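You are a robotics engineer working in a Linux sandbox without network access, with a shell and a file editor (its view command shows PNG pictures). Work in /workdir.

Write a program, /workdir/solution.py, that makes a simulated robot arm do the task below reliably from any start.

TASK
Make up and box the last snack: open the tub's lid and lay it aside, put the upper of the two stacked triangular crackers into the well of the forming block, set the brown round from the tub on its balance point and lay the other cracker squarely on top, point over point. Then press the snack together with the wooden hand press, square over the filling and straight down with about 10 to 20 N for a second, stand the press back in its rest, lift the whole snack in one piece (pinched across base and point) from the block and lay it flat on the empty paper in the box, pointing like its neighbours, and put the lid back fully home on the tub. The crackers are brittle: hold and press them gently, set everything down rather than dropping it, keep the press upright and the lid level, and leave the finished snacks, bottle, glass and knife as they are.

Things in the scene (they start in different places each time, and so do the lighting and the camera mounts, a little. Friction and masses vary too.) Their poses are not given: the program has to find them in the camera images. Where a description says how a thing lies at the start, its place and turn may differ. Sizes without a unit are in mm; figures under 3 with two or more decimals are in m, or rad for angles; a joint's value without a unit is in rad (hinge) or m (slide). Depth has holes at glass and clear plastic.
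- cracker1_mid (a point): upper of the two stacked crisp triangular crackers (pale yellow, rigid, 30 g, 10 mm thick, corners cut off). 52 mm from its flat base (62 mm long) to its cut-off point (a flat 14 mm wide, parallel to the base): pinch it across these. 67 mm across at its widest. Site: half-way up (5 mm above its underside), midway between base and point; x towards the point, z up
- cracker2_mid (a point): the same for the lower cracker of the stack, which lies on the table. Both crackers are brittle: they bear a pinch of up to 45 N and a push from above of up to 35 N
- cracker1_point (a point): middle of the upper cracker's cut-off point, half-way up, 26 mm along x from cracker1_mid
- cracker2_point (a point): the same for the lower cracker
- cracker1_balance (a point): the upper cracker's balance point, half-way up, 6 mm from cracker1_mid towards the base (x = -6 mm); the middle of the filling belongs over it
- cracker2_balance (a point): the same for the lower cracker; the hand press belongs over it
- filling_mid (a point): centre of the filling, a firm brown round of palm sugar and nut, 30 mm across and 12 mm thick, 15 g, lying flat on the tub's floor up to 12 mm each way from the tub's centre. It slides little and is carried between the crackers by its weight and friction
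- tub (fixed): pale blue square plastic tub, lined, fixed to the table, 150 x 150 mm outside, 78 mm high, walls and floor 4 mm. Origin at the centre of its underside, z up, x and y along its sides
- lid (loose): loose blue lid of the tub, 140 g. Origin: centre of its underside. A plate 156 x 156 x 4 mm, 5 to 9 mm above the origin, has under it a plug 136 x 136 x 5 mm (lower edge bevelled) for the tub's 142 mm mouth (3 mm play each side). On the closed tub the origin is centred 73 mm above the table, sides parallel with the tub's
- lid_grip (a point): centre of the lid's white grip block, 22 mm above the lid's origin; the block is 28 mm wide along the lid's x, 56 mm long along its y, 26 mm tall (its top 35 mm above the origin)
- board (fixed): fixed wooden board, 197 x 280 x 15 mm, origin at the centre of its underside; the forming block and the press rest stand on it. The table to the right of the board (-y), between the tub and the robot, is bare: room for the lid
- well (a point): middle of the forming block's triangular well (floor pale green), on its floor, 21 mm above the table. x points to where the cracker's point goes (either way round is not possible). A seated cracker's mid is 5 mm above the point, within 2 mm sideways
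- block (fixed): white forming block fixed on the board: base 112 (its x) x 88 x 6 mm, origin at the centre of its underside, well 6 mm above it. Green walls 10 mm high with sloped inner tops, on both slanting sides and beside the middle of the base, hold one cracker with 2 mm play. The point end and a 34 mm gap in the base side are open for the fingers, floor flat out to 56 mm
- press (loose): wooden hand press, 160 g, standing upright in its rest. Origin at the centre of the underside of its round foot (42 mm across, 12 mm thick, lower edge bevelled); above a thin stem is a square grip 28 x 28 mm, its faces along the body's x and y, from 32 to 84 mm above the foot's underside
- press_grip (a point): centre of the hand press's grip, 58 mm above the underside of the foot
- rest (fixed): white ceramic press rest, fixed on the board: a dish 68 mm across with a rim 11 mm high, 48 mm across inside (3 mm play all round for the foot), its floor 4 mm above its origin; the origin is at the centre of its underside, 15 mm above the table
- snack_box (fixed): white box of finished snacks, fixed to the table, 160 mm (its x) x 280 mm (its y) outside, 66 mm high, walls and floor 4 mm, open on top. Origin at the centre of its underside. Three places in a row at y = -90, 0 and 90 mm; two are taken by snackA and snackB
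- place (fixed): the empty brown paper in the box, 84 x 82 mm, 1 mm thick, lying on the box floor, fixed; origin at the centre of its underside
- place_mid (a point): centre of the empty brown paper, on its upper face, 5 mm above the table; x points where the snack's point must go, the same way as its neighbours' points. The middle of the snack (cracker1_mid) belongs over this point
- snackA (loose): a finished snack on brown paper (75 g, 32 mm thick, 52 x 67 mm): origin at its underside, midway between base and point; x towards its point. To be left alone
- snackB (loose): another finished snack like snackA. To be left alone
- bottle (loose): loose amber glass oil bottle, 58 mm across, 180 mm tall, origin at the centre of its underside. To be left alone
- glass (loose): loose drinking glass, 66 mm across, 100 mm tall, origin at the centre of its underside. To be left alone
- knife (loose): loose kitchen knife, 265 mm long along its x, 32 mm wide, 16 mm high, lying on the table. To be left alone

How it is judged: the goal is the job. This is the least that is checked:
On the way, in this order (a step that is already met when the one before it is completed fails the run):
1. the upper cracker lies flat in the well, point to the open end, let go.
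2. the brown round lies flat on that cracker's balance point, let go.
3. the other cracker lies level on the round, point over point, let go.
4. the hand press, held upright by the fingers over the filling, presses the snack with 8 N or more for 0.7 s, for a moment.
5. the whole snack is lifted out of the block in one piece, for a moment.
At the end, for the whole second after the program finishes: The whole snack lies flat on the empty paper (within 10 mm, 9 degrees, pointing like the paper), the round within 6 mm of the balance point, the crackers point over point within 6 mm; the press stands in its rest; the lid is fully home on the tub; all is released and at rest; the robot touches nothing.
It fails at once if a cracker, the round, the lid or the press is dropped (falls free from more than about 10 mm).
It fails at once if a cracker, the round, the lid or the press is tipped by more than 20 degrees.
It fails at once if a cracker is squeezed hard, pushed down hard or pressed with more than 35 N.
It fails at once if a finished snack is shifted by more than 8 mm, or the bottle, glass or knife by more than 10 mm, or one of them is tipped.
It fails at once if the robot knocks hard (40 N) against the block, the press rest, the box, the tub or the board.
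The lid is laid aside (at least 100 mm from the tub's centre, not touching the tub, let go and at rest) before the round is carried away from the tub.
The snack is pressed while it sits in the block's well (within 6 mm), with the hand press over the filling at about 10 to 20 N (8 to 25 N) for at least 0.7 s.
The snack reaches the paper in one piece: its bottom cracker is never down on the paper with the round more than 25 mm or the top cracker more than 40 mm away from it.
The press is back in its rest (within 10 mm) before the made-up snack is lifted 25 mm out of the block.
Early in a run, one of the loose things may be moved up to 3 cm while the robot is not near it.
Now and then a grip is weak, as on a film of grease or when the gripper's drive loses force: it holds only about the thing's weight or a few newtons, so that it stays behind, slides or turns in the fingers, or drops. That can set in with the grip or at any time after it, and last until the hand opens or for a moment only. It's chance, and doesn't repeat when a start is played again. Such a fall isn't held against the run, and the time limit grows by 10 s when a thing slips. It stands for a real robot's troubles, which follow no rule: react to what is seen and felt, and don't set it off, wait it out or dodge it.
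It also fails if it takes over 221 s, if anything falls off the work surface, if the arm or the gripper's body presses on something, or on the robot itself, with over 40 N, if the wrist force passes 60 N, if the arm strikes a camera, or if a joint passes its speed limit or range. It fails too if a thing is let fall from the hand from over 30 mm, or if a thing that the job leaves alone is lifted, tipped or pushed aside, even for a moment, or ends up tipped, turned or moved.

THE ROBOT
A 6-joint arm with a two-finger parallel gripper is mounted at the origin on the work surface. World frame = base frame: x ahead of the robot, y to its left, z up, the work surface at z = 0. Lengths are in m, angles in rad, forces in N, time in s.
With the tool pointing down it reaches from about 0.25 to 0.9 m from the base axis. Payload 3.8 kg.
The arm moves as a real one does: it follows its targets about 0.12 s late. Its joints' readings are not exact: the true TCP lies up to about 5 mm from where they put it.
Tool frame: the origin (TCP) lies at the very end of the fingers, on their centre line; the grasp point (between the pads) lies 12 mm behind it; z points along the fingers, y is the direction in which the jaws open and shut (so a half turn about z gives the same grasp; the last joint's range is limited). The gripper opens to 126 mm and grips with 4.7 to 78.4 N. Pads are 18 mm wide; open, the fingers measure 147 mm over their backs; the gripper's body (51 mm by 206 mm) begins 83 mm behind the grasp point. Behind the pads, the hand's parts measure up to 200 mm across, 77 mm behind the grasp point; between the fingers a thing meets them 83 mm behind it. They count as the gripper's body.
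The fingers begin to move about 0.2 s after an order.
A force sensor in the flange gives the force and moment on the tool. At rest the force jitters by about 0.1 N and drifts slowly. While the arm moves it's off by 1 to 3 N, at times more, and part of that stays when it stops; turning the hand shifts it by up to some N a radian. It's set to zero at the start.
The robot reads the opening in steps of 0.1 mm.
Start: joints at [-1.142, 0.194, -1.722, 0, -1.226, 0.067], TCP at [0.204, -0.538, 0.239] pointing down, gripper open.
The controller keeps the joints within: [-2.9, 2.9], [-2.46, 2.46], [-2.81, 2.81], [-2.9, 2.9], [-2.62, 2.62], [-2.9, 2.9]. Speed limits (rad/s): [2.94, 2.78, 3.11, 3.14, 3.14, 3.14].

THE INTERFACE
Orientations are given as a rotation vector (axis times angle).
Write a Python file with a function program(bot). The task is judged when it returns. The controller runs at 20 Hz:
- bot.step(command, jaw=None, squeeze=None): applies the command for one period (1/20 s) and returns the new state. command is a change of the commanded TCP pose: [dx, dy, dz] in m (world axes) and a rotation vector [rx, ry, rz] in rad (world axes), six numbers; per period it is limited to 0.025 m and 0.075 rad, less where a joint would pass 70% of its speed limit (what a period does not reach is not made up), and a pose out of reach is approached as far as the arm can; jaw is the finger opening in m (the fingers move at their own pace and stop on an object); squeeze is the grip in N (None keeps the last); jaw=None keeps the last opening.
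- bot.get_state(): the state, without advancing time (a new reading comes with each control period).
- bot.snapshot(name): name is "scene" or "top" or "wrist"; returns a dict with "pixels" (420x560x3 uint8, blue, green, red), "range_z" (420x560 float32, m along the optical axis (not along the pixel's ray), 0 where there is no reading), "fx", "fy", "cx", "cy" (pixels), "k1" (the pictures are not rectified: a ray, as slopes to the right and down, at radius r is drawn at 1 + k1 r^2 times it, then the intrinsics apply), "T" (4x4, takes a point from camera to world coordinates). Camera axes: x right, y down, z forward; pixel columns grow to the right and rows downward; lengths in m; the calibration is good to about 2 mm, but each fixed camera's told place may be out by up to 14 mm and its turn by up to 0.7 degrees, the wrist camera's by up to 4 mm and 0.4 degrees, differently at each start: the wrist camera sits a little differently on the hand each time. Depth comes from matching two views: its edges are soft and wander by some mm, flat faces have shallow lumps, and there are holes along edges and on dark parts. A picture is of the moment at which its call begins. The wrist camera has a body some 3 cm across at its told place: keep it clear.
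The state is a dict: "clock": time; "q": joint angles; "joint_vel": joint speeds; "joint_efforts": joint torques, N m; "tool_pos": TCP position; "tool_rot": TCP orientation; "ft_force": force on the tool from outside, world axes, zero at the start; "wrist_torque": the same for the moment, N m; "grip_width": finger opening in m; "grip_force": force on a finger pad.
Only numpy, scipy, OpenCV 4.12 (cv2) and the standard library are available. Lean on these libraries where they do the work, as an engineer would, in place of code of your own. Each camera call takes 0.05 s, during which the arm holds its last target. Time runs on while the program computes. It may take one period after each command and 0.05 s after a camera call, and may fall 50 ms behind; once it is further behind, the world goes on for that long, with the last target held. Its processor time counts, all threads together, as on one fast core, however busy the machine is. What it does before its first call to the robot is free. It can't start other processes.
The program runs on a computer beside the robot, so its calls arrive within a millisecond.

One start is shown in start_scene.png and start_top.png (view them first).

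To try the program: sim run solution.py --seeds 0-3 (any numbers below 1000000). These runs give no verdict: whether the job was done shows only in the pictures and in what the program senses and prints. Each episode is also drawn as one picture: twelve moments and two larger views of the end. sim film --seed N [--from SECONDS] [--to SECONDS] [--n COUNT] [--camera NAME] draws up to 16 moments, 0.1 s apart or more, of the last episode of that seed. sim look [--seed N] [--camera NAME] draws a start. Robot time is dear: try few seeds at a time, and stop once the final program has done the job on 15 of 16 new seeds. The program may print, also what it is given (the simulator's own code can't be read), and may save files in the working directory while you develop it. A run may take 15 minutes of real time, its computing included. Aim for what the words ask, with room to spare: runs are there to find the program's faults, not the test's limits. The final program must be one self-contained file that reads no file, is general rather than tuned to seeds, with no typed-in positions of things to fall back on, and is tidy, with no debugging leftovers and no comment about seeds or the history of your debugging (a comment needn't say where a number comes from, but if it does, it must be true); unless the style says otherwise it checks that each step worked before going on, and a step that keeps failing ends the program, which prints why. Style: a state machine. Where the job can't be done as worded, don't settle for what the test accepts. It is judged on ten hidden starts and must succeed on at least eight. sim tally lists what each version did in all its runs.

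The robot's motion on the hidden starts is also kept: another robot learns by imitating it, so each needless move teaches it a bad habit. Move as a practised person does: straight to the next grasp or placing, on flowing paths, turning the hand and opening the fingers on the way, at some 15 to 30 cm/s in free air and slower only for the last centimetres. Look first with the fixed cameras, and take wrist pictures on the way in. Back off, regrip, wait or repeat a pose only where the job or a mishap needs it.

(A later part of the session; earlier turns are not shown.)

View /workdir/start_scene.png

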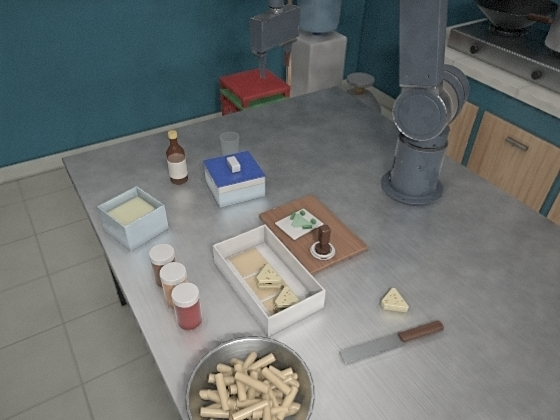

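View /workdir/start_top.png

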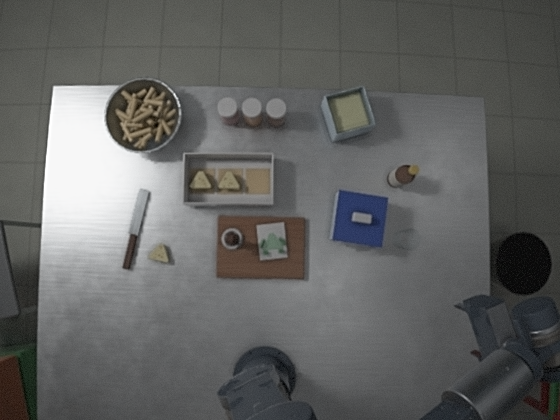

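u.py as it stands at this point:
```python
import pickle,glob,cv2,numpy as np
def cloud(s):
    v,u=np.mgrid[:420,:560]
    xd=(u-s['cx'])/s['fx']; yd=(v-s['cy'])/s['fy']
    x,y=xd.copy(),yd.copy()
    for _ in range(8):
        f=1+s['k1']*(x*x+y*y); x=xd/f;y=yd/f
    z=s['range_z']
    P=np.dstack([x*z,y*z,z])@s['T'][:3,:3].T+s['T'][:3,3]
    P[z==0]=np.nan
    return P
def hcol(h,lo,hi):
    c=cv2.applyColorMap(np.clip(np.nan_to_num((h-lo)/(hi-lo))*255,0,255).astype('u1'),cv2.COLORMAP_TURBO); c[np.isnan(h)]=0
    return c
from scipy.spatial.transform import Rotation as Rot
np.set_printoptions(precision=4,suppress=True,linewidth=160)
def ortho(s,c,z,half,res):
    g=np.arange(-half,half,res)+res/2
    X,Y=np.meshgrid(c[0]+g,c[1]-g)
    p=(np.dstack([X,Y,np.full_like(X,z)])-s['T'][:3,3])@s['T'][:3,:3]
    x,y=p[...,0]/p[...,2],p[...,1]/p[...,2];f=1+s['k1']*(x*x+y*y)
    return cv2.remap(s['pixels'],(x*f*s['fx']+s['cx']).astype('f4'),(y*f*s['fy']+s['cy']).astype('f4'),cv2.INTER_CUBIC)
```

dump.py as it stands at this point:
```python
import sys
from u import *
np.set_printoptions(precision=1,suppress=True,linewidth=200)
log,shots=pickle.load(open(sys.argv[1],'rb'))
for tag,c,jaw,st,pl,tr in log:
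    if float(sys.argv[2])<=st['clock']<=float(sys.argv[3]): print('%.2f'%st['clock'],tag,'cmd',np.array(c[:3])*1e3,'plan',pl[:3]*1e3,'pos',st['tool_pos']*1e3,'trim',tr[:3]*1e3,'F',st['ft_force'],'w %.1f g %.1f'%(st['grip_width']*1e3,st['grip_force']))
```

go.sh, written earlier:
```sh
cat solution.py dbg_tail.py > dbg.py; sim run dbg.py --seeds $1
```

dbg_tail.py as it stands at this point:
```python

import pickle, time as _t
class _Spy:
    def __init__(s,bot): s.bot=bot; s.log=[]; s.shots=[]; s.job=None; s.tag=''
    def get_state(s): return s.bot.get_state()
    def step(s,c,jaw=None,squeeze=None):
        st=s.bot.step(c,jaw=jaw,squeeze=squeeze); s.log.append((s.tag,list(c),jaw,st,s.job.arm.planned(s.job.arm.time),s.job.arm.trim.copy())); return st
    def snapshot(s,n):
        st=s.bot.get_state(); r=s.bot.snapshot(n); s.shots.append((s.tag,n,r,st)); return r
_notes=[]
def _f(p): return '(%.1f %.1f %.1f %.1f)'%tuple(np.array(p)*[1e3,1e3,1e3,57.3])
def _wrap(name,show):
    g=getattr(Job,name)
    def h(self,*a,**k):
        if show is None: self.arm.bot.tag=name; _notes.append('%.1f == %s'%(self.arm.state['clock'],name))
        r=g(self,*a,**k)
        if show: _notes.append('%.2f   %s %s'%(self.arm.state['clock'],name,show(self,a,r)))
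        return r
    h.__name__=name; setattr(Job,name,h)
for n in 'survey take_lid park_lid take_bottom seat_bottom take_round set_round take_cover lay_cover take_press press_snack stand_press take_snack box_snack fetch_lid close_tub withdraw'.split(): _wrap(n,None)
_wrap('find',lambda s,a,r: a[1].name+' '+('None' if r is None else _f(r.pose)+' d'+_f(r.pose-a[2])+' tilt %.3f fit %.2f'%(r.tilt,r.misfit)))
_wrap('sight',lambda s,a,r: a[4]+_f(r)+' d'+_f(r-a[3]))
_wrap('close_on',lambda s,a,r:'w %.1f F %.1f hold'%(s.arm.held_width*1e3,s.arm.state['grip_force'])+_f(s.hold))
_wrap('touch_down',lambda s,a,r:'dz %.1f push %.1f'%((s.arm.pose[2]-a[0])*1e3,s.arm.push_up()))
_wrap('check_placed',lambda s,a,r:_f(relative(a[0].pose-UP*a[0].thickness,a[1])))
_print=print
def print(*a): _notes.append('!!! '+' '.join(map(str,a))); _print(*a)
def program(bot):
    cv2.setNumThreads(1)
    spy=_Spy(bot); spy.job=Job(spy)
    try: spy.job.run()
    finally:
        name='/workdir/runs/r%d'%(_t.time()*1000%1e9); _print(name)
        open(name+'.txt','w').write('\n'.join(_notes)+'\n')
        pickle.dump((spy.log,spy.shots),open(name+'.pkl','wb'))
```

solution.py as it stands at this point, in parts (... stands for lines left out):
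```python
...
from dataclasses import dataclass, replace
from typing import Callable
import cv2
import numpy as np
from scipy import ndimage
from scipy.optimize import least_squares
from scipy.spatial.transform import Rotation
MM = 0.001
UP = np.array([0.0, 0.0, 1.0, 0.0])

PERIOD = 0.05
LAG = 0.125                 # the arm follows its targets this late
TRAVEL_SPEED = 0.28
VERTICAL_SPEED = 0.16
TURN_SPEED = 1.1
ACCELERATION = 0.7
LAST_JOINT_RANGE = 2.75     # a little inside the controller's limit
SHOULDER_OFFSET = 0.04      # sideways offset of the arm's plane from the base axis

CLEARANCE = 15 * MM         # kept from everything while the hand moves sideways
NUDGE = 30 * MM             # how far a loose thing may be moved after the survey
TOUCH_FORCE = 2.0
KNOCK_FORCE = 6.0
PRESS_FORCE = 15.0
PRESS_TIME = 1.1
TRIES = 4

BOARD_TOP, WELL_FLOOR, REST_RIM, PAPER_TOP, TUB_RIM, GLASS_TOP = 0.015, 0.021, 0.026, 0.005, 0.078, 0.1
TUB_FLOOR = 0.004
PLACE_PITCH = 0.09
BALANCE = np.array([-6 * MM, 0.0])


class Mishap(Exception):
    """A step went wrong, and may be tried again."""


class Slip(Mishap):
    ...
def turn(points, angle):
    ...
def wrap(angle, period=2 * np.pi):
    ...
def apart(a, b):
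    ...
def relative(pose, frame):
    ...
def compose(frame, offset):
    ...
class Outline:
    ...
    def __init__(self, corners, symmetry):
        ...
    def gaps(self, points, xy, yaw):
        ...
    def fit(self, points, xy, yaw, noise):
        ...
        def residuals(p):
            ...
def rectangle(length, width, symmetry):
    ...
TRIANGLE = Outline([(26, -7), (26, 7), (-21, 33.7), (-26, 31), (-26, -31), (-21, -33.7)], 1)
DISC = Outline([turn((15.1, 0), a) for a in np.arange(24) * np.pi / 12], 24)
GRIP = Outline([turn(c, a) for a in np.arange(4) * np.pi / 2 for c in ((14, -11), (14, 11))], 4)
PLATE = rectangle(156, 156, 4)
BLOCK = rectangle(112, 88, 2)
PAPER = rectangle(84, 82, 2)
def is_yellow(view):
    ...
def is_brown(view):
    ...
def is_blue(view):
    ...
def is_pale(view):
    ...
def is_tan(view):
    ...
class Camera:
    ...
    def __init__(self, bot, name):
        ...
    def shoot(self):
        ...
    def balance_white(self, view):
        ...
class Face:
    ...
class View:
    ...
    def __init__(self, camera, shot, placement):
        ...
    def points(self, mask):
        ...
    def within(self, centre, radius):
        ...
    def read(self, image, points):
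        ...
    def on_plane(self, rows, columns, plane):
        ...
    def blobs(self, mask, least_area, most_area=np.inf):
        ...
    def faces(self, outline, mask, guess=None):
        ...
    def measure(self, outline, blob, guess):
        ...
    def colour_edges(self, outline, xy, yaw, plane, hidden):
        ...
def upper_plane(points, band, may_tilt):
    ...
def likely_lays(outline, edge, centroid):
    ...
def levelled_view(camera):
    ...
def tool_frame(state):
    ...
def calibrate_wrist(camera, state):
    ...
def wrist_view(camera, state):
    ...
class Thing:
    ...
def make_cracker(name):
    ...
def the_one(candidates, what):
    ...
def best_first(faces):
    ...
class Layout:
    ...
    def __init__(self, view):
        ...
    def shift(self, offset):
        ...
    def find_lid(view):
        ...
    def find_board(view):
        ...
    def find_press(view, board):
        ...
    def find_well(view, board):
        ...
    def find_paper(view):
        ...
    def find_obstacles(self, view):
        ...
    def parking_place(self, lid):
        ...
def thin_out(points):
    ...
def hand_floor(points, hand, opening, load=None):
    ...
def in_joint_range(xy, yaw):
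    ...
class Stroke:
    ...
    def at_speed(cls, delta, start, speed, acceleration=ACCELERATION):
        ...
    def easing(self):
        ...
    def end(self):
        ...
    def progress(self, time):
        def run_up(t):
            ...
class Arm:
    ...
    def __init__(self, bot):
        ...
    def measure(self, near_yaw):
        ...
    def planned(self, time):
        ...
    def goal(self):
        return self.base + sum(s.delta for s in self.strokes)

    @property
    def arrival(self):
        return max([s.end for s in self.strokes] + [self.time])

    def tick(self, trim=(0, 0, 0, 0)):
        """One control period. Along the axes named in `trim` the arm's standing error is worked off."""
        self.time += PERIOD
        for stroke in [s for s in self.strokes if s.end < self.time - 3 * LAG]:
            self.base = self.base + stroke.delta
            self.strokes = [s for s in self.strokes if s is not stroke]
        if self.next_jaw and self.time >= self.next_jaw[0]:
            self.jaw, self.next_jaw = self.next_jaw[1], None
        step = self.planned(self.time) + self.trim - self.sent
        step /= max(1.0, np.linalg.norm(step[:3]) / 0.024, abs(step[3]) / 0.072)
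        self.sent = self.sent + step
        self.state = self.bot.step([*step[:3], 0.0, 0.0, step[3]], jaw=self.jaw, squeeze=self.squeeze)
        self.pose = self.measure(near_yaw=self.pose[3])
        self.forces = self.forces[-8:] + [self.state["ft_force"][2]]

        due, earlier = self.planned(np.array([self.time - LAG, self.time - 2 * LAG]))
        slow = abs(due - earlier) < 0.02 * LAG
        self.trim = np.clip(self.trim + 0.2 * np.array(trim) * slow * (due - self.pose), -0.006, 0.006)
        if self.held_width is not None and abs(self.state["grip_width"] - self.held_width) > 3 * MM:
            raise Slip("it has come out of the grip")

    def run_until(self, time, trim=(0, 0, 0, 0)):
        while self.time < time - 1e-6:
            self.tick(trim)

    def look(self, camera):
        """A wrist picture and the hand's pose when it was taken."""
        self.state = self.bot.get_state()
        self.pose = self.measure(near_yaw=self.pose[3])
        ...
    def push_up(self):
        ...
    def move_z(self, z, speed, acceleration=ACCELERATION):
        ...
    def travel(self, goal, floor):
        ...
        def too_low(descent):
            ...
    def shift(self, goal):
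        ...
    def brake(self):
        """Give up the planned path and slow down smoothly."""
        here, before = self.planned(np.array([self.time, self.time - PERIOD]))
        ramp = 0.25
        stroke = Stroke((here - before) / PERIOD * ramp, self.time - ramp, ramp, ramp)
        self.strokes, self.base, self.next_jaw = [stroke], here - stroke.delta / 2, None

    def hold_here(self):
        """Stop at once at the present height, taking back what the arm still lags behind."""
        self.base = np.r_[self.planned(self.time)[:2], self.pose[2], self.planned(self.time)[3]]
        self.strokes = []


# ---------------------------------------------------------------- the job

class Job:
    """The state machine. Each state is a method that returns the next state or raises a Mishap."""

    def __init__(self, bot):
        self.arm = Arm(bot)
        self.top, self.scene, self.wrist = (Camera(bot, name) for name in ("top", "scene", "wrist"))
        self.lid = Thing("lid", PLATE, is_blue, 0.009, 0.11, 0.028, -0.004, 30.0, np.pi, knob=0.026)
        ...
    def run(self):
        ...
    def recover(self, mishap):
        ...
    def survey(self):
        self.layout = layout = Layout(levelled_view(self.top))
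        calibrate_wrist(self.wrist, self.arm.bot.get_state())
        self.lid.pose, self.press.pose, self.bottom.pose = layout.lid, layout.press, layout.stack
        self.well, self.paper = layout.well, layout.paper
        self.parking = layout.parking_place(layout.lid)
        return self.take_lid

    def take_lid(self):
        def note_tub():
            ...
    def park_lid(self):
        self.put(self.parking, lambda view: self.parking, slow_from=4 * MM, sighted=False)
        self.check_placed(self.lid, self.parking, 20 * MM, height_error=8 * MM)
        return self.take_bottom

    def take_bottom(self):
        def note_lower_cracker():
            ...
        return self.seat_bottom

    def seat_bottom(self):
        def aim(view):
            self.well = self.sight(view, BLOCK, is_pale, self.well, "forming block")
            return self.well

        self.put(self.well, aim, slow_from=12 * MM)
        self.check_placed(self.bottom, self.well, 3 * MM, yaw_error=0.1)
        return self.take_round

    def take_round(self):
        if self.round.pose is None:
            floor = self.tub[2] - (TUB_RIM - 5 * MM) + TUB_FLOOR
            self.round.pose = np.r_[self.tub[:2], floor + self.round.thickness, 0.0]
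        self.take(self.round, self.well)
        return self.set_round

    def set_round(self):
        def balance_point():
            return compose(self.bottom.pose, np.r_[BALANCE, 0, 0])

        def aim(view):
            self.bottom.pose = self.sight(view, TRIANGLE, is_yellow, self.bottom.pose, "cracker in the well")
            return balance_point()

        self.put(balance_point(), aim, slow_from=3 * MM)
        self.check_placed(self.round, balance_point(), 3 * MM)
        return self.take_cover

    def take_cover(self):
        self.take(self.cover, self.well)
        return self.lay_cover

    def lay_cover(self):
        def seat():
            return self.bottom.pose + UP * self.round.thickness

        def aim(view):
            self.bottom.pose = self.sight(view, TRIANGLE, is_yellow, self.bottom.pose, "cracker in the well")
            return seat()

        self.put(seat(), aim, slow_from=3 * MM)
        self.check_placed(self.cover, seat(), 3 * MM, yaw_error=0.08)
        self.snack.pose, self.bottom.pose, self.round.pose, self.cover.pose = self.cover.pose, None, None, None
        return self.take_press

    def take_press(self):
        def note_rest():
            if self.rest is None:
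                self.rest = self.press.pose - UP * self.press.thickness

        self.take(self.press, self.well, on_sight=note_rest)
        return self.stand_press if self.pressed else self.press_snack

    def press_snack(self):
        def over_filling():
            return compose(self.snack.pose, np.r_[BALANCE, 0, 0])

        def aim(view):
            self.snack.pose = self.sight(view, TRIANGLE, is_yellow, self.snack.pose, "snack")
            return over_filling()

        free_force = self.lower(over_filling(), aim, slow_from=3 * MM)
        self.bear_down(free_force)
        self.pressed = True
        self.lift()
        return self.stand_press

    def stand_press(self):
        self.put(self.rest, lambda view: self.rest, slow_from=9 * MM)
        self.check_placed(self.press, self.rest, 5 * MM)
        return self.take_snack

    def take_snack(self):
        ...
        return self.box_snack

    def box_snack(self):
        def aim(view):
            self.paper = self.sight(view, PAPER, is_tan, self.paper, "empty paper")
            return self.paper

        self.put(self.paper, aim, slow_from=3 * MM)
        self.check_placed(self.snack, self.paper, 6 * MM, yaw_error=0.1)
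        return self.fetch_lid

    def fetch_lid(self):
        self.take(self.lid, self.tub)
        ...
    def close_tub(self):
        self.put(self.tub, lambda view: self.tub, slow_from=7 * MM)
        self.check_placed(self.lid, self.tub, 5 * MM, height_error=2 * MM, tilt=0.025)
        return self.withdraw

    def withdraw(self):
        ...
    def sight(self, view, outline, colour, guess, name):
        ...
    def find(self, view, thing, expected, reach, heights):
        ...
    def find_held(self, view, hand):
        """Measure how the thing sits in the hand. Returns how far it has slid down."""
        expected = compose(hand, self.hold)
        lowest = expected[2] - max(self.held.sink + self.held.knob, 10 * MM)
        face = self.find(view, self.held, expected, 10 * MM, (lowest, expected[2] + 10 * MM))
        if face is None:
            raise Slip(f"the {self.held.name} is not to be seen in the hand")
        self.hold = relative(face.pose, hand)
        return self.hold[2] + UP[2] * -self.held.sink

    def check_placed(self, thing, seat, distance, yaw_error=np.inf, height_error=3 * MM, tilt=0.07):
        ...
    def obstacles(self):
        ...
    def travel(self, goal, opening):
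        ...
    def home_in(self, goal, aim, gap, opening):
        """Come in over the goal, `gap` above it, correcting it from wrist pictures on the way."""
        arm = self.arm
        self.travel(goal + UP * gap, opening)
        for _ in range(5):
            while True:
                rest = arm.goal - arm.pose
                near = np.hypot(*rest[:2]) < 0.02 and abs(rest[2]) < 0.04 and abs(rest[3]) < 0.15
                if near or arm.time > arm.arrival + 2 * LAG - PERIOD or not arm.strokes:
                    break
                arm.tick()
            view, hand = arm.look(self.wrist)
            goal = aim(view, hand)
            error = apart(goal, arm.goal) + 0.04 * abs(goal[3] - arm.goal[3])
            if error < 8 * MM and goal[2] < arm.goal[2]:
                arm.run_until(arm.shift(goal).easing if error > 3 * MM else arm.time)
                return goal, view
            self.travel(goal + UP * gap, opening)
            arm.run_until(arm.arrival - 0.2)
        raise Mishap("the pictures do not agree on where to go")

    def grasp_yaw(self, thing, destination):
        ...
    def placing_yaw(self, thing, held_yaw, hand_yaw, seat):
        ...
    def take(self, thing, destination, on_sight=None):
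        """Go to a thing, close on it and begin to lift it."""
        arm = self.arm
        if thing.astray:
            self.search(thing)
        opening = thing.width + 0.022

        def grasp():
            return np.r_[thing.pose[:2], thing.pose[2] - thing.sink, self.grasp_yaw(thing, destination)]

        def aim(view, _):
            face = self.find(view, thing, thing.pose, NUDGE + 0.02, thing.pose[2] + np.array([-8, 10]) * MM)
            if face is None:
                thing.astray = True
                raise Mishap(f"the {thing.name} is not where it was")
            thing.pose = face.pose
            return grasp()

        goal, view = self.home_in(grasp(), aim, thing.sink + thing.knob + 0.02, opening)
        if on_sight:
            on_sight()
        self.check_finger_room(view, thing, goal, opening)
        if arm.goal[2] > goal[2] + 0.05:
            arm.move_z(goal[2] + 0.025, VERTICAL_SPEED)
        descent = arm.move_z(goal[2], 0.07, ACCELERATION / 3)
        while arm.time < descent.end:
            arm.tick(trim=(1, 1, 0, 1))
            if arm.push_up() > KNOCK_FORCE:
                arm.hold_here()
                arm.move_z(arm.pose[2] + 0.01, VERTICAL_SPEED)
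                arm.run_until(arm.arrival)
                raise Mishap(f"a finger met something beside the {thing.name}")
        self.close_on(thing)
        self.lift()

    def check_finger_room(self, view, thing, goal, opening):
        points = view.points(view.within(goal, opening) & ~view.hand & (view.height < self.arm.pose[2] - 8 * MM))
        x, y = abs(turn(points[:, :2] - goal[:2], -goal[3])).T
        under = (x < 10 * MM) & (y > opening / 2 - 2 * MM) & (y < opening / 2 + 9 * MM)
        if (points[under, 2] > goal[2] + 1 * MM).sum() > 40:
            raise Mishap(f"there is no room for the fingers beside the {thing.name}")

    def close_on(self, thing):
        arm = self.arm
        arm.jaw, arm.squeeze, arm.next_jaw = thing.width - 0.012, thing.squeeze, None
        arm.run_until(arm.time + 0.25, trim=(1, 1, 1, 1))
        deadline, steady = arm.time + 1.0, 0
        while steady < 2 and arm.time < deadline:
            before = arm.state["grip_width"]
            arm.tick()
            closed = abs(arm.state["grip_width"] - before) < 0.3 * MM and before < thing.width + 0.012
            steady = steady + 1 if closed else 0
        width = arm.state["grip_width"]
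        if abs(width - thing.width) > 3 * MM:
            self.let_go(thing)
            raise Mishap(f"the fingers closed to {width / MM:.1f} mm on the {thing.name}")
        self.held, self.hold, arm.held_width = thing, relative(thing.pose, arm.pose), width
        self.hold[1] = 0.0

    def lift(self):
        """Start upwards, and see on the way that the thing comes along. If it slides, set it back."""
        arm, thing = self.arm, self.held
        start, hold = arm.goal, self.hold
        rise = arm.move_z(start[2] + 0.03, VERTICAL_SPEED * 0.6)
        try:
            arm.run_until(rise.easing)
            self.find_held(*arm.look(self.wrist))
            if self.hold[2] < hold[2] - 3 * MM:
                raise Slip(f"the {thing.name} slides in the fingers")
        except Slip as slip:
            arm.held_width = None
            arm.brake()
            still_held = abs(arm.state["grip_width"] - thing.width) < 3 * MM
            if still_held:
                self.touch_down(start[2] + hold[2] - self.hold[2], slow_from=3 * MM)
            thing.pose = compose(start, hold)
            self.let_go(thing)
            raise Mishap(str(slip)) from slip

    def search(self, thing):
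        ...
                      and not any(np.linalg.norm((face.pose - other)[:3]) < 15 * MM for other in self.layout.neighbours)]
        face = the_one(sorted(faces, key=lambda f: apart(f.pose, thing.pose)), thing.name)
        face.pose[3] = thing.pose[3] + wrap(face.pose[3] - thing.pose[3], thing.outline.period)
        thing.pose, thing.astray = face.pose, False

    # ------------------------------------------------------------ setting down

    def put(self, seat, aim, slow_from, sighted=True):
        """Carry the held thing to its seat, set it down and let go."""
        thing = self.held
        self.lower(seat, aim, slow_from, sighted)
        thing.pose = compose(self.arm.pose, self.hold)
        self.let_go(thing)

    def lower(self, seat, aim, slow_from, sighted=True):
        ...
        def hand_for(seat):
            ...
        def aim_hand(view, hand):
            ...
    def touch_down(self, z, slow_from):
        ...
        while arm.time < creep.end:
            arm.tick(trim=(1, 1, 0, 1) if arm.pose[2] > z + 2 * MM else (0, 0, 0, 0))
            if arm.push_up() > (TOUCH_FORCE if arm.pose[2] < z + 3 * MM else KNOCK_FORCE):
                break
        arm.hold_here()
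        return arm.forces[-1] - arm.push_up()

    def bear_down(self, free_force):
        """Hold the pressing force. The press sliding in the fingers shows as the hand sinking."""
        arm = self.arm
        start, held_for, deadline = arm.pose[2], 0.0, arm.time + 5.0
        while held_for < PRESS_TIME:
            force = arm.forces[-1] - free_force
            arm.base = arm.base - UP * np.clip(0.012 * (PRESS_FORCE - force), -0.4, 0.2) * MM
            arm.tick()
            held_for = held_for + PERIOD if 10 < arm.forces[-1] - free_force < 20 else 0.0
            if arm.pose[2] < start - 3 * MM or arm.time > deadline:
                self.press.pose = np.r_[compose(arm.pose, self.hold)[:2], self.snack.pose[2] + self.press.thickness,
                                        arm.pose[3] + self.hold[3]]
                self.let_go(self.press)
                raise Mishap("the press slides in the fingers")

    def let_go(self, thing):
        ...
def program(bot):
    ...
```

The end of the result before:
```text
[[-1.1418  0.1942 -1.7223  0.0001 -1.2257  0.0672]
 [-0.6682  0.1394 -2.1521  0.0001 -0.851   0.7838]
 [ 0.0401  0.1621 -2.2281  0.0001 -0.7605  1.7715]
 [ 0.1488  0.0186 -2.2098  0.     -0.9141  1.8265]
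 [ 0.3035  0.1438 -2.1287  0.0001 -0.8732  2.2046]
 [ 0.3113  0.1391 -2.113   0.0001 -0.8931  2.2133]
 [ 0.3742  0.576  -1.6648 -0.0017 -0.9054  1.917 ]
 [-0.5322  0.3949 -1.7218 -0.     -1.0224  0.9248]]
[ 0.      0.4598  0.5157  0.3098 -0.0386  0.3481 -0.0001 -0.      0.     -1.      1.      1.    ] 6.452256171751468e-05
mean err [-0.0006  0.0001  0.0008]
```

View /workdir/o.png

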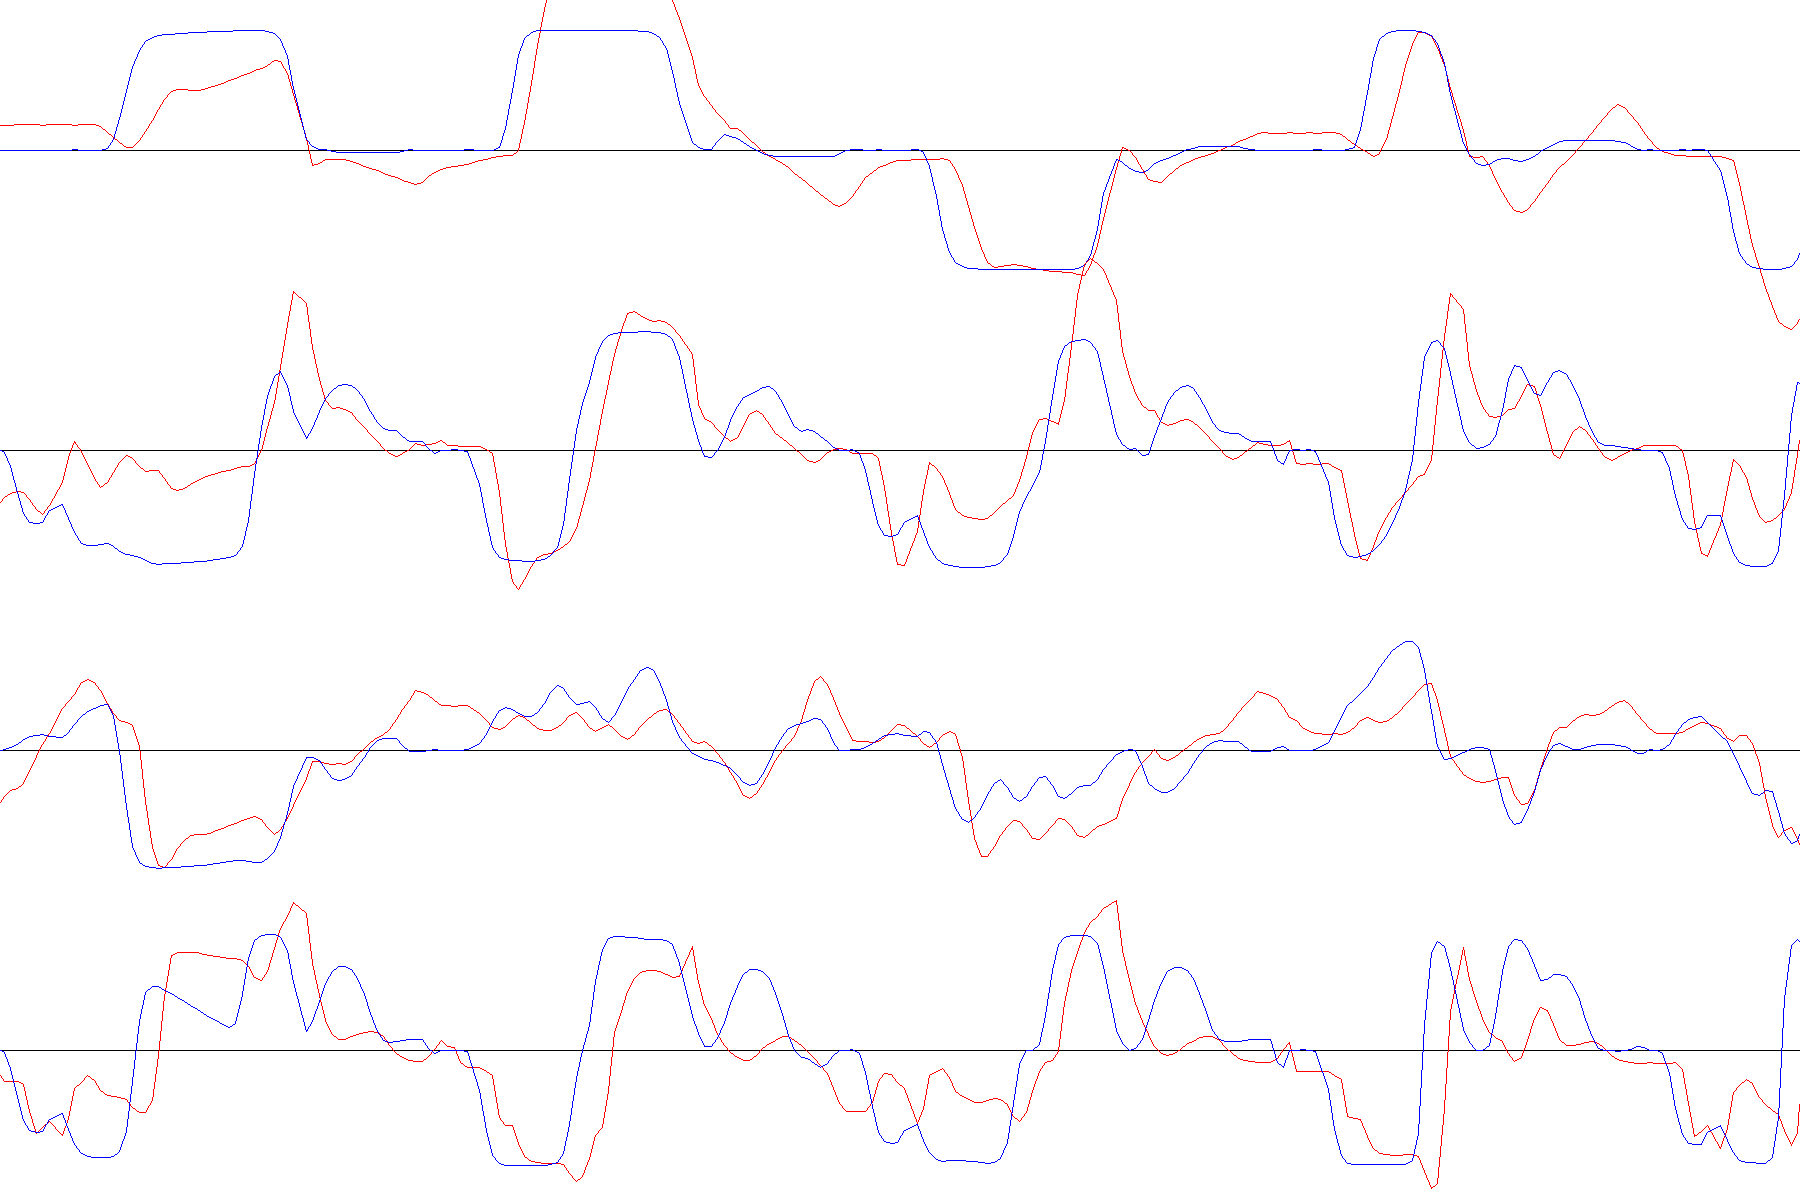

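```bash
cd /workdir; cat > idn2.py <<'E'
from u import *
from scipy.optimize import least_squares
t,q,Qc,eff=pickle.load(open('id.pkl','rb'))
dt=.005;T=np.arange(t[0],t[-1],dt)
# commanded signal: ramp over the period that ends at t[i]
tk=np.c_[t-.05,t].ravel()+np.tile([1e-5,0],len(t))
def sim(P,j):  # P: n x params
    u=np.c_[np.r_[Qc[0,j],Qc[:-1,j]],Qc[:,j]].ravel()
    d,w,z,fc,ki,b,lk=P.T
    U=np.array([np.interp(T-x,tk,u) for x in d]).T
    x=np.full(len(P),q[0,j]);v=x*0;I=x*0;out=np.empty_like(U)
    for i in range(len(T)):
        e=U[i]-x; I=I+dt*(ki*e-lk*I); I=np.clip(I,-abs(ki)*0-.02,.02)
        v=(v+dt*w*w*(e+I+b))/(1+dt*2*z*w); f=dt*w*w*fc/(1+dt*2*z*w); v=np.sign(v)*np.maximum(abs(v)-f,0); x=x+dt*v; out[i]=x
    return np.array([np.interp(t,T,o) for o in out.T])
for j in (0,1,2,4):
    p=np.array([.05,25,.9,.002,.1,0.,.1]);sc=np.array([.002,.5,.02,.0001,.05,.0001,.05])
    def jac(p): 
        o=sim(np.vstack([p,p+np.diag(sc)]),j);return ((o[1:]-o[0])/sc[:,None]).T*1e3
    R=least_squares(lambda p:(sim(p[None],j)[0]-q[:,j])*1e3,p,jac,x_scale=sc,loss='soft_l1',f_scale=.5,max_nfev=30)
    print(j,R.x,R.fun.std(),np.median(abs(R.fun)))
E
time python3 idn2.py
```

```text
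0 [ 0.0765 30.6186  0.7844  0.0013  0.0868  0.0013  1.2491] 2.3023269251064025 1.4435372541100056
1 [  0.1126 218.238    1.6102   0.0053   2.5486  -0.0076   0.2284] 2.9389613440128537 1.1971786753105047
2 [ 0.0805 23.6068  0.5207  0.0015  0.0315 -0.0013 -0.0041] 2.3648430710032526 1.570996225673138
4 [  0.0452 181.3276   7.5038   0.0026   0.5488   0.0016   1.2375] 2.3769450068010913 1.2111283237630222

real	1m59.498s
user	1m59.524s
sys	0m0.283s
```

```bash
cd /workdir; cat > v.py <<'E'
from u import *
import solution as S
log,shots=pickle.load(open('runs/r222838448.pkl','rb'))
for tag,n,s,st in shots[1:22]:
    M=np.linalg.inv(S.tool_frame(st))@s['T'];print('%.2f'%st['clock'],tag,M[:3,3]*1e3,'tilt',S.tool_frame(st)[:2,2])
E
python3 v.py; python3 dump.py runs/r222838448.pkl 34.2 36.8 | cut -d' ' -f1,7-
```

```text
0.13 survey [  77.2388  -22.7332 -179.9262] tilt [-0.0002  0.0006]
1.78 take_lid [  77.2535  -22.7196 -179.934 ] tilt [ 0.0036 -0.0021]
3.78 take_lid [  77.257   -22.717  -179.9249] tilt [-0.0077  0.0046]
4.83 park_lid [  77.256   -22.7208 -179.9301] tilt [ 0.0028 -0.0027]
7.03 park_lid [  77.249   -22.7241 -179.9257] tilt [-0.0002  0.0002]
10.03 take_bottom [  77.2383  -22.7149 -179.9198] tilt [0.0017 0.0014]
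11.83 take_bottom [  77.264   -22.709  -179.9269] tilt [-0.0068 -0.0058]
13.28 seat_bottom [  77.2453  -22.7143 -179.9294] tilt [0.011  0.0009]
15.23 seat_bottom [  77.2383  -22.7416 -179.9509] tilt [-0.0009  0.    ]
16.98 take_round [  77.2485  -22.7144 -179.9263] tilt [ 0.0019 -0.001 ]
17.43 take_round [  77.2565  -22.7207 -179.9383] tilt [-0.0003  0.0003]
19.38 take_round [  77.25    -22.7053 -179.9093] tilt [0. 0.]
21.28 set_round [  77.2491  -22.7161 -179.9167] tilt [0.0066 0.0001]
22.63 set_round [  77.2511  -22.7186 -179.9303] tilt [-0.0024 -0.0001]
24.28 take_cover [  77.2454  -22.7332 -179.9307] tilt [0.0012 0.001 ]
26.03 take_cover [  77.2505  -22.7156 -179.9193] tilt [-0.0077 -0.0065]
27.58 lay_cover [  77.2453  -22.7337 -179.9446] tilt [0.0112 0.0009]
29.23 lay_cover [  77.2555  -22.7259 -179.9404] tilt [-0.001  0.   ]
30.28 take_press [  77.2374  -22.7236 -179.9246] tilt [0.012  0.0036]
32.28 take_press [  77.2498  -22.7259 -179.9324] tilt [-0.0055 -0.0017]
33.13 press_snack [  77.2516  -22.7266 -179.9409] tilt [0.0119 0.0009]
34.23  0.  -0.3] plan [424.5 -19.3  99.3] pos [423.4 -20.4 100.3] trim [0.8 0.5 0.5] F [-0.4 -1.1 -2.2] w 27.8 g 44.7
34.28  0.  -0.3] plan [424.5 -19.3  98.9] pos [423.6 -20.4 100.1] trim [0.8 0.5 0.5] F [-0.5 -0.7 -1.5] w 27.8 g 44.7
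34.33  0.  -0.3] plan [424.5 -19.3  98.6] pos [423.8 -20.4  99.8] trim [0.8 0.5 0.5] F [-0.4 -0.8 -1.6] w 27.8 g 44.7
34.38  0.  -0.3] plan [424.5 -19.3  98.2] pos [424.1 -20.4  99.6] trim [0.8 0.5 0.5] F [-0.8 -1.2  2.1] w 27.8 g 44.7
34.43  1.3] plan [424.5 -19.3  99.5] pos [424.1 -20.4  99.6] trim [0.8 0.5 0.5] F [-2.  -1.  10.6] w 27.8 g 44.8
34.48 0. -0.] plan [424.5 -19.3  99.5] pos [424.3 -20.4  99.6] trim [0.8 0.5 0.5] F [-3.5 -1.1  5.3] w 27.8 g 44.8
34.53  0.  -0.1] plan [424.5 -19.3  99.4] pos [424.3 -20.4  99.6] trim [0.8 0.5 0.5] F [-3.9 -1.   3.9] w 27.8 g 44.8
34.58  0.  -0.1] plan [424.5 -19.3  99.3] pos [424.3 -20.4  99.7] trim [0.8 0.5 0.5] F [-3.6 -0.8  3.7] w 27.8 g 44.8
34.63  0.  -0.1] plan [424.5 -19.3  99.2] pos [424.3 -20.4  99.6] trim [0.8 0.5 0.5] F [-3.8 -0.5  3.9] w 27.8 g 44.8
34.68  0.  -0.1] plan [424.5 -19.3  99.1] pos [424.3 -20.4  99.6] trim [0.8 0.5 0.5] F [-4.  -1.   3.9] w 27.8 g 44.8
34.73  0.  -0.1] plan [424.5 -19.3  99. ] pos [424.3 -20.4  99.6] trim [0.8 0.5 0.5] F [-3.8 -0.7  3.8] w 27.8 g 44.8
34.78  0.  -0.1] plan [424.5 -19.3  98.9] pos [424.4 -20.4  99.7] trim [0.8 0.5 0.5] F [-3.1 -1.5  2. ] w 27.8 g 44.8
34.83  0.  -0.1] plan [424.5 -19.3  98.7] pos [424.7 -20.4  99.8] trim [0.8 0.5 0.5] F [-1.  -1.  -1.9] w 27.8 g 44.7
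34.88  0.  -0.2] plan [424.5 -19.3  98.5] pos [425.1 -20.2 100. ] trim [0.8 0.5 0.5] F [-0.8 -1.1 -2. ] w 27.8 g 44.7
34.93  0.  -0.2] plan [424.5 -19.3  98.4] pos [425.3 -19.9 100.2] trim [0.8 0.5 0.5] F [-0.8 -1.  -2.3] w 27.8 g 44.7
34.98  0.  -0.2] plan [424.5 -19.3  98.2] pos [425.3 -19.7 100.2] trim [0.8 0.5 0.5] F [-0.9 -0.7 -2.3] w 27.8 g 44.7
35.03  0.  -0.2] plan [424.5 -19.3  98. ] pos [425.4 -19.5 100.2] trim [0.8 0.5 0.5] F [-1.8 -1.  -2.2] w 27.8 g 44.7
35.08  0.  -0.2] plan [424.5 -19.3  97.8] pos [425.9 -19.4 100.2] trim [0.8 0.5 0.5] F [-0.7 -1.  -2.1] w 27.8 g 44.7
35.13  0.  -0.2] plan [424.5 -19.3  97.6] pos [426.  -19.3 100.1] trim [0.8 0.5 0.5] F [-0.9 -0.9 -2.2] w 27.8 g 44.7
35.18  0.  -0.2] plan [424.5 -19.3  97.5] pos [426.  -19.3  99.8] trim [0.8 0.5 0.5] F [-0.9 -0.6 -2.4] w 27.8 g 44.7
35.23  0.  -0.2] plan [424.5 -19.3  97.3] pos [426.2 -19.3  99.6] trim [0.8 0.5 0.5] F [-0.4 -1.3  3.2] w 27.8 g 44.7
35.28  0.  -0.1] plan [424.5 -19.3  97.2] pos [426.3 -19.3  99.5] trim [0.8 0.5 0.5] F [-1.1 -1.4 11.4] w 27.8 g 44.7
35.33 0. -0.] plan [424.5 -19.3  97.1] pos [426.3 -19.3  99.5] trim [0.8 0.5 0.5] F [-1.  -1.1 13.6] w 27.8 g 44.7
35.38 plan [424.5 -19.3  97.1] pos [426.3 -19.3  99.5] trim [0.8 0.5 0.5] F [-1.2 -1.6 13.9] w 27.8 g 44.7
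35.43 plan [424.5 -19.3  97.2] pos [426.3 -19.3  99.5] trim [0.8 0.5 0.5] F [-1.6 -1.2 13.6] w 27.8 g 44.7
35.48 plan [424.5 -19.3  97.2] pos [426.3 -19.3  99.5] trim [0.8 0.5 0.5] F [-1.2 -1.3 13.7] w 27.8 g 44.7
35.53 plan [424.5 -19.3  97.2] pos [426.3 -19.3  99.5] trim [0.8 0.5 0.5] F [-1.7 -0.8 13.8] w 27.8 g 44.7
35.58 plan [424.5 -19.3  97.2] pos [426.3 -19.3  99.5] trim [0.8 0.5 0.5] F [-1.4 -1.  13.8] w 27.8 g 44.7
35.63 plan [424.5 -19.3  97.2] pos [426.3 -19.3  99.5] trim [0.8 0.5 0.5] F [-1.5 -1.2 13.8] w 27.8 g 44.7
35.68 plan [424.5 -19.3  97.2] pos [426.3 -19.3  99.5] trim [0.8 0.5 0.5] F [-1.2 -1.  14.1] w 27.8 g 44.7
35.73 plan [424.5 -19.3  97.2] pos [426.3 -19.3  99.5] trim [0.8 0.5 0.5] F [-1.5 -1.4 13.6] w 27.8 g 44.7
35.78 plan [424.5 -19.3  97.2] pos [426.3 -19.3  99.5] trim [0.8 0.5 0.5] F [-1.4 -1.  13.8] w 27.8 g 44.7
35.83 plan [424.5 -19.3  97.2] pos [426.3 -19.3  99.5] trim [0.8 0.5 0.5] F [-1.4 -0.9 13.8] w 27.8 g 44.7
35.88 plan [424.5 -19.3  97.3] pos [426.3 -19.3  99.5] trim [0.8 0.5 0.5] F [-1.2 -1.3 13.7] w 27.8 g 44.7
35.93 plan [424.5 -19.3  97.3] pos [426.3 -19.3  99.5] trim [0.8 0.5 0.5] F [-1.3 -1.1 13.8] w 27.8 g 44.7
35.98 plan [424.5 -19.3  97.3] pos [426.3 -19.3  99.5] trim [0.8 0.5 0.5] F [-1.5 -1.3 13.5] w 27.8 g 44.7
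36.03 plan [424.5 -19.3  97.3] pos [426.3 -19.3  99.5] trim [0.8 0.5 0.5] F [-1.1 -1.2 13.8] w 27.8 g 44.7
36.08 plan [424.5 -19.3  97.3] pos [426.3 -19.3  99.5] trim [0.8 0.5 0.5] F [-1.4 -1.2 13.6] w 27.8 g 44.7
36.13 plan [424.5 -19.3  97.3] pos [426.3 -19.3  99.4] trim [0.8 0.5 0.5] F [-1.4 -1.2 13.9] w 27.8 g 44.7
36.18 plan [424.5 -19.3  97.3] pos [426.3 -19.3  99.5] trim [0.8 0.5 0.5] F [-1.4 -1.1 13.5] w 27.8 g 44.7
36.23 plan [424.5 -19.3  97.3] pos [426.3 -19.3  99.4] trim [0.8 0.5 0.5] F [-1.3 -1.3 13.6] w 27.8 g 44.7
36.28 plan [424.5 -19.3  97.3] pos [426.3 -19.3  99.5] trim [0.8 0.5 0.5] F [-1.3 -0.9 13.5] w 27.8 g 44.7
36.33 plan [424.5 -19.3  97.3] pos [426.3 -19.3  99.5] trim [0.8 0.5 0.5] F [-1.5 -0.9 13.6] w 27.8 g 44.7
36.38  0.3] plan [424.5 -19.3  97.6] pos [426.3 -19.3  99.5] trim [0.8 0.5 0.5] F [-1.3 -1.  13.5] w 27.8 g 44.7
36.43  1.5] plan [424.5 -19.3  99.1] pos [426.3 -19.3  99.5] trim [0.8 0.5 0.5] F [-1.6 -1.4 12.4] w 27.8 g 44.8
36.48  3.3] plan [424.5 -19.3 102.4] pos [426.4 -19.3  99.5] trim [0.8 0.5 0.5] F [-2.7 -1.4  7.7] w 27.8 g 44.8
36.53  4.5] plan [424.5 -19.3 106.9] pos [426.5 -19.3  99.6] trim [0.8 0.5 0.5] F [-3.5 -1.2  2.5] w 27.8 g 44.8
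36.58  4.8] plan [424.5 -19.3 111.7] pos [426.2 -19.3 100.3] trim [0.8 0.5 0.5] F [ 0.4 -0.8 -3.1] w 27.8 g 44.7
36.63  4.8] plan [424.5 -19.3 116.5] pos [424.6 -19.3 102.8] trim [0.8 0.5 0.5] F [-0.9 -1.1 -3.4] w 27.8 g 44.7
36.68  4.7] plan [424.5 -19.3 121.2] pos [424.1 -19.4 107.3] trim [0.8 0.5 0.5] F [-1.3 -0.9 -3. ] w 27.8 g 44.7
36.78 3.7] plan [424.5 -19.1 124.9] pos [426.1 -19.3 118.4] trim [0.8 0.5 0.5] F [-0.1 -0.5 -1.1] w 27.8 g 44.7
```

```bash
cd /workdir; cat > ed.py <<'E'
import re
s=open('solution.py').read()
def rep(a,b,n=1):
    global s
    assert s.count(a)>=1,a
    s=s.replace(a,b) if n==0 else s.replace(a,b,n)
def block(start,end,new):
    global s
    i=s.index(start); j=s.index(end,i); s=s[:i]+new+s[j:]
def save(): open('solution.py','w').write(s)
E
cat > e1.py <<'E'
from ed import *
rep("ACCELERATION = 0.7","ACCELERATION = 0.6")
rep('''    def tick(self, trim=(0, 0, 0, 0)):
        """One control period. Along the axes named in `trim` the arm's standing error is worked off."""''','''    def tick(self, precise=False):
        """One control period. If `precise`, lean against the sideways error that joint friction leaves."""''')
block("        due, earlier = self.planned","        if self.held_width is not None and",'''        if precise:
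            error = (self.planned(self.time - LAG) - self.pose) * (1, 1, 0, 1)
            self.trim += 0.4 * (np.clip(GAIN * error, -2 * MM, 2 * MM) - self.trim)
        elif self.strokes:
            self.trim *= 0.9
''')
rep("TRIES = 4","TRIES = 4\nGAIN = 0.7")
rep('''    def run_until(self, time, trim=(0, 0, 0, 0)):
        while self.time < time - 1e-6:
            self.tick(trim)''','''    def run_until(self, time, precise=False):
        while self.time < time - 1e-6:
            self.tick(precise)''')
block("    def hold_here(self):","\n\n# ---------------------------------------------------------------- the job",'''    def halt(self, back_off=0.0):
        """Stop at once, with the target raised by `back_off`."""
        self.base, self.strokes = self.planned(self.time) + UP * back_off, []
''')
rep('''        calibrate_wrist(self.wrist, self.arm.bot.get_state())
''','''        calibrate_wrist(self.wrist, self.arm.bot.get_state())
        self.arm = Arm(self.arm.bot)
''')
rep("self.put(self.parking, lambda view: self.parking, slow_from=4 * MM, sighted=False)","self.put(self.parking, slow_from=4 * MM, height_error=7 * MM)")
rep("self.put(self.well, aim, slow_from=12 * MM)","self.put(self.well, slow_from=12 * MM, sight_seat=sight_well)")
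rep('''        def aim(view):
            self.well =''','''        def sight_well(view):
            self.well =''')
block("    def set_round(self):","    def take_cover",'''    def set_round(self):
        balance_point = compose(self.bottom.pose, BALANCE)
        self.put(balance_point, slow_from=3 * MM)
        self.check_placed(self.round, balance_point, 3 * MM)
        return self.take_cover

''')
rep("BALANCE = np.array([-6 * MM, 0.0])","BALANCE = np.array([-6 * MM, 0.0, 0.0, 0.0])")
block("    def lay_cover(self):","        self.snack.pose, self.bottom",'''    def lay_cover(self):
        seat = np.r_[self.bottom.pose[:2], self.round.pose[2], self.bottom.pose[3]]
        self.put(seat, slow_from=3 * MM)
        self.check_placed(self.cover, seat, 3 * MM, yaw_error=0.08)
''')
block("    def press_snack(self):","        self.pressed = True",'''    def press_snack(self):
        self.bear_down(self.lower(compose(self.snack.pose, BALANCE), slow_from=3 * MM))
''')
rep("self.put(self.rest, lambda view: self.rest, slow_from=9 * MM)","self.put(self.rest, slow_from=9 * MM)")
rep("self.put(self.tub, lambda view: self.tub, slow_from=7 * MM)","self.put(self.tub, slow_from=7 * MM)")
rep('''        def aim(view):
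            self.paper =''','''        def sight_paper(view):
            self.paper =''')
rep("self.put(self.paper, aim, slow_from=3 * MM)","self.put(self.paper, slow_from=3 * MM, sight_seat=sight_paper)")
rep('''. Returns how far it has slid down."""''','''."""''')
rep("        return self.hold[2] + UP[2] * -self.held.sink\n",'''        if self.held is self.snack:
            depth = face.pose[2] - view.height
            lower_layer = view.points(is_yellow(view) & (depth > 23 * MM) & (depth < 29 * MM) & ~view.hand)
            count = (abs(TRIANGLE.gaps(lower_layer[:, :2], face.pose[:2], face.pose[3])) < 4 * MM).sum()
            print("layer", count)
''')
rep("if error > 3 * MM else arm.time)","if error > 5 * MM else arm.time)")
block("        if on_sight:\n","    def check_finger_room",'''        self.check_finger_room(view, thing, goal, opening)
        self.reach_down(goal[2], thing)

        arm.jaw, arm.squeeze, arm.next_jaw = thing.width - 0.012, thing.squeeze, None
        arm.run_until(arm.time + 0.15, precise=True)
        face = self.find(arm.look(self.wrist)[0], thing, thing.pose, 6 * MM, thing.pose[2] + np.array([-6, 6]) * MM)
        if face is not None:
            thing.pose = face.pose
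        if on_sight:
            on_sight()
        self.await_grip(thing)
        self.lift()

    def reach_down(self, z, thing):
        """Lower the open fingers round the thing, until just before they arrive."""
        arm = self.arm
        if arm.goal[2] > z + 0.05:
            arm.move_z(z + 0.025, VERTICAL_SPEED)
        arm.move_z(z + 5 * MM, 0.07, ACCELERATION / 3)
        last = arm.move_z(z, 0.02)
        while arm.time < last.end - PERIOD:
            arm.tick(precise=True)
            if arm.push_up() > KNOCK_FORCE:
                arm.halt(back_off=arm.pose[2] - arm.planned(arm.time)[2] + 2 * MM)
                arm.run_until(arm.move_z(arm.pose[2] + 0.015, VERTICAL_SPEED).end)
                raise Mishap(f"a finger met something beside the {thing.name}")

''')
block("    def close_on(self, thing):","        deadline, steady",'''    def await_grip(self, thing):
        arm = self.arm
''')
rep("rise = arm.move_z(start[2] + 0.03, VERTICAL_SPEED * 0.6)","rise = arm.move_z(start[2] + 0.035, VERTICAL_SPEED * 0.6)")
rep('''                self.touch_down(start[2] + hold[2] - self.hold[2], slow_from=3 * MM)
''','''                self.touch_down(start[2] + hold[2] - self.hold[2], slow_from=3 * MM)
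                arm.halt(back_off=1 * MM)
''')
block("    def put(self, seat","    def bear_down",'''    def put(self, seat, slow_from, sight_seat=None, height_error=3 * MM):
        """Carry the held thing to its seat, set it down and let go."""
        thing = self.held
        self.lower(seat, slow_from, sight_seat, height_error)
        self.arm.halt(back_off=1 * MM)
        thing.pose = compose(self.arm.pose, self.hold)
        self.let_go(thing)

    def lower(self, seat, slow_from, sight_seat=None, height_error=3 * MM):
        """Bring the held thing's underside down on the seat, slowly from `slow_from` above it.

        Returns the force felt just before it touched.
        """
        arm, thing = self.arm, self.held

        def hand_for(seat):
            yaw = self.placing_yaw(thing, self.hold[3], arm.goal[3], seat)
            return np.r_[seat[:2] - turn(self.hold[:2], yaw), seat[2] + thing.thickness - self.hold[2], yaw]

        def aim(view, hand):
            self.find_held(view, hand)
            return hand_for(sight_seat(view) if sight_seat else seat)

        goal, _ = self.home_in(hand_for(seat), aim, slow_from + 0.025, thing.width)
        if arm.goal[2] > goal[2] + slow_from + 0.05:
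            arm.move_z(goal[2] + slow_from + 0.025, VERTICAL_SPEED)
        near = arm.move_z(goal[2] + slow_from + 4 * MM, 0.07, ACCELERATION / 3)
        arm.move_z(goal[2] + slow_from, 0.018)
        arm.run_until(near.end - 2 * PERIOD, precise=True)
        goal = aim(*arm.look(self.wrist))
        arm.shift(goal)

        free_force = self.touch_down(goal[2], slow_from)
        high = arm.pose[2] - goal[2]
        if high > height_error:
            arm.halt(back_off=3 * MM)
            arm.run_until(arm.move_z(goal[2] + slow_from + 0.025, VERTICAL_SPEED).end)
            raise Mishap(f"the {thing.name} touched {high / MM:.0f} mm above its seat")
        return free_force

    def touch_down(self, z, slow_from):
        """Go down, ever slower, until the load touches, which is expected with the hand at z."""
        arm = self.arm
        for height, speed in ((slow_from + 6 * MM, 0.07), (1 * MM, 0.018), (-6 * MM, 0.005)):
            if arm.goal[2] > z + height:
                arm.move_z(z + height, speed, ACCELERATION / 3)
        while arm.time < arm.arrival:
            arm.tick(precise=True)
            if arm.push_up() > (TOUCH_FORCE if arm.pose[2] < z + 3 * MM else KNOCK_FORCE):
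                break
        arm.halt()
        return arm.forces[-1] - arm.push_up()

''')
save()
E
python3 e1.py; sed -i "s/_wrap('close_on'/_wrap('await_grip'/; s/_wrap('touch_down',lambda s,a,r:'dz %.1f push %.1f'%((s.arm.pose\[2\]-a\[0\])\*1e3,s.arm.push_up()))/_wrap('touch_down',lambda s,a,r:'dz %.1f push %.1f err '%((s.arm.pose[2]-a[0])*1e3,s.arm.push_up())+_f(s.arm.pose-s.arm.goal))/; s/'w %.1f F %.1f hold'%(s.arm.held_width\*1e3,s.arm.state\['grip_force'\])+_f(s.hold))/'w %.1f F %.1f hold'%(s.arm.held_width*1e3,s.arm.state['grip_force'])+_f(s.hold)+' err '+_f(s.arm.pose-s.arm.goal))/" dbg_tail.py; rm runs/*; time sh go.sh 0,3,4,5 || true
```

```text
seed 0: stopped at 59.13 s: the program stopped with an error, or used up its computing time (59.13 s, 0.13 s of it while the program computed)
  peaks (forces smoothed over 0.04 s; joint_speed as a share of its limit): {'wrist_N': 31.14, 'joint_speed': 0.49}
  printed:
    Traceback (most recent call last):
      File "/workdir/dbg.py", line 1173, in program
        pickle.dump((spy.log,spy.shots),open(name+'.pkl','wb'))
        ~~~~~~~~~~~^^^^^^^^^^^^^^^^^^^^^^^^^^^^^^^^^^^^^^^^^^^^
    OSError: [Errno 27] File too large
    layer 293
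    layer 339
    46.5 s, box_snack: the empty paper is not to be seen
    layer 303
    46.6 s, box_snack: the empty paper is not to be seen
    layer 306
    layer 308
    layer 288
    Done after 59.1 s.
    /workdir/runs/r223310021
seed 3: stopped at 5.16 s: the force at the wrist passed 60 N (5.16 s, 0.1 s of it while the program computed)
  peaks (forces smoothed over 0.04 s; joint_speed as a share of its limit): {'wrist_N': 60.72, 'joint_speed': 0.24}
  printed:
    /workdir/runs/r223171981
seed 4: ran (26.77 s, 0.17 s of it while the program computed)
  peaks (forces smoothed over 0.04 s; joint_speed as a share of its limit): {'wrist_N': 29.8, 'joint_speed': 0.25}
  printed:
    25.0 s, take_cover: there is no room for the fingers beside the other cracker
    25.1 s, take_cover: there is no room for the fingers beside the other cracker
    25.1 s, take_cover: there is no room for the fingers beside the other cracker
    25.2 s, take_cover: there is no room for the fingers beside the other cracker
    Stopped: take_cover failed 4 times, last because there is no room for the fingers beside the other cracker.
    /workdir/runs/r223208370
seed 5: stopped at 57.86 s: the program stopped with an error, or used up its computing time (57.86 s, 0.16 s of it while the program computed)
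  peaks (forces smoothed over 0.04 s; joint_speed as a share of its limit): {'wrist_N': 26.2, 'joint_speed': 0.27}
  printed:
    Traceback (most recent call last):
      File "/workdir/dbg.py", line 1173, in program
        pickle.dump((spy.log,spy.shots),open(name+'.pkl','wb'))
        ~~~~~~~~~~~^^^^^^^^^^^^^^^^^^^^^^^^^^^^^^^^^^^^^^^^^^^^
    OSError: [Errno 27] File too large
    layer 362
    layer 379
    layer 375
    Done after 57.9 s.
    /workdir/runs/r223293263
seed 0 drawn, picture: /workdir/pics/film_15_0.png
seed 3 drawn, picture: /workdir/pics/film_15_3.png
seed 4 drawn, picture: /workdir/pics/film_15_4.png
seed 5 drawn, picture: /workdir/pics/film_15_5.png
4 run

real	3m2.136s
user	0m0.074s
sys	0m0.039s
```

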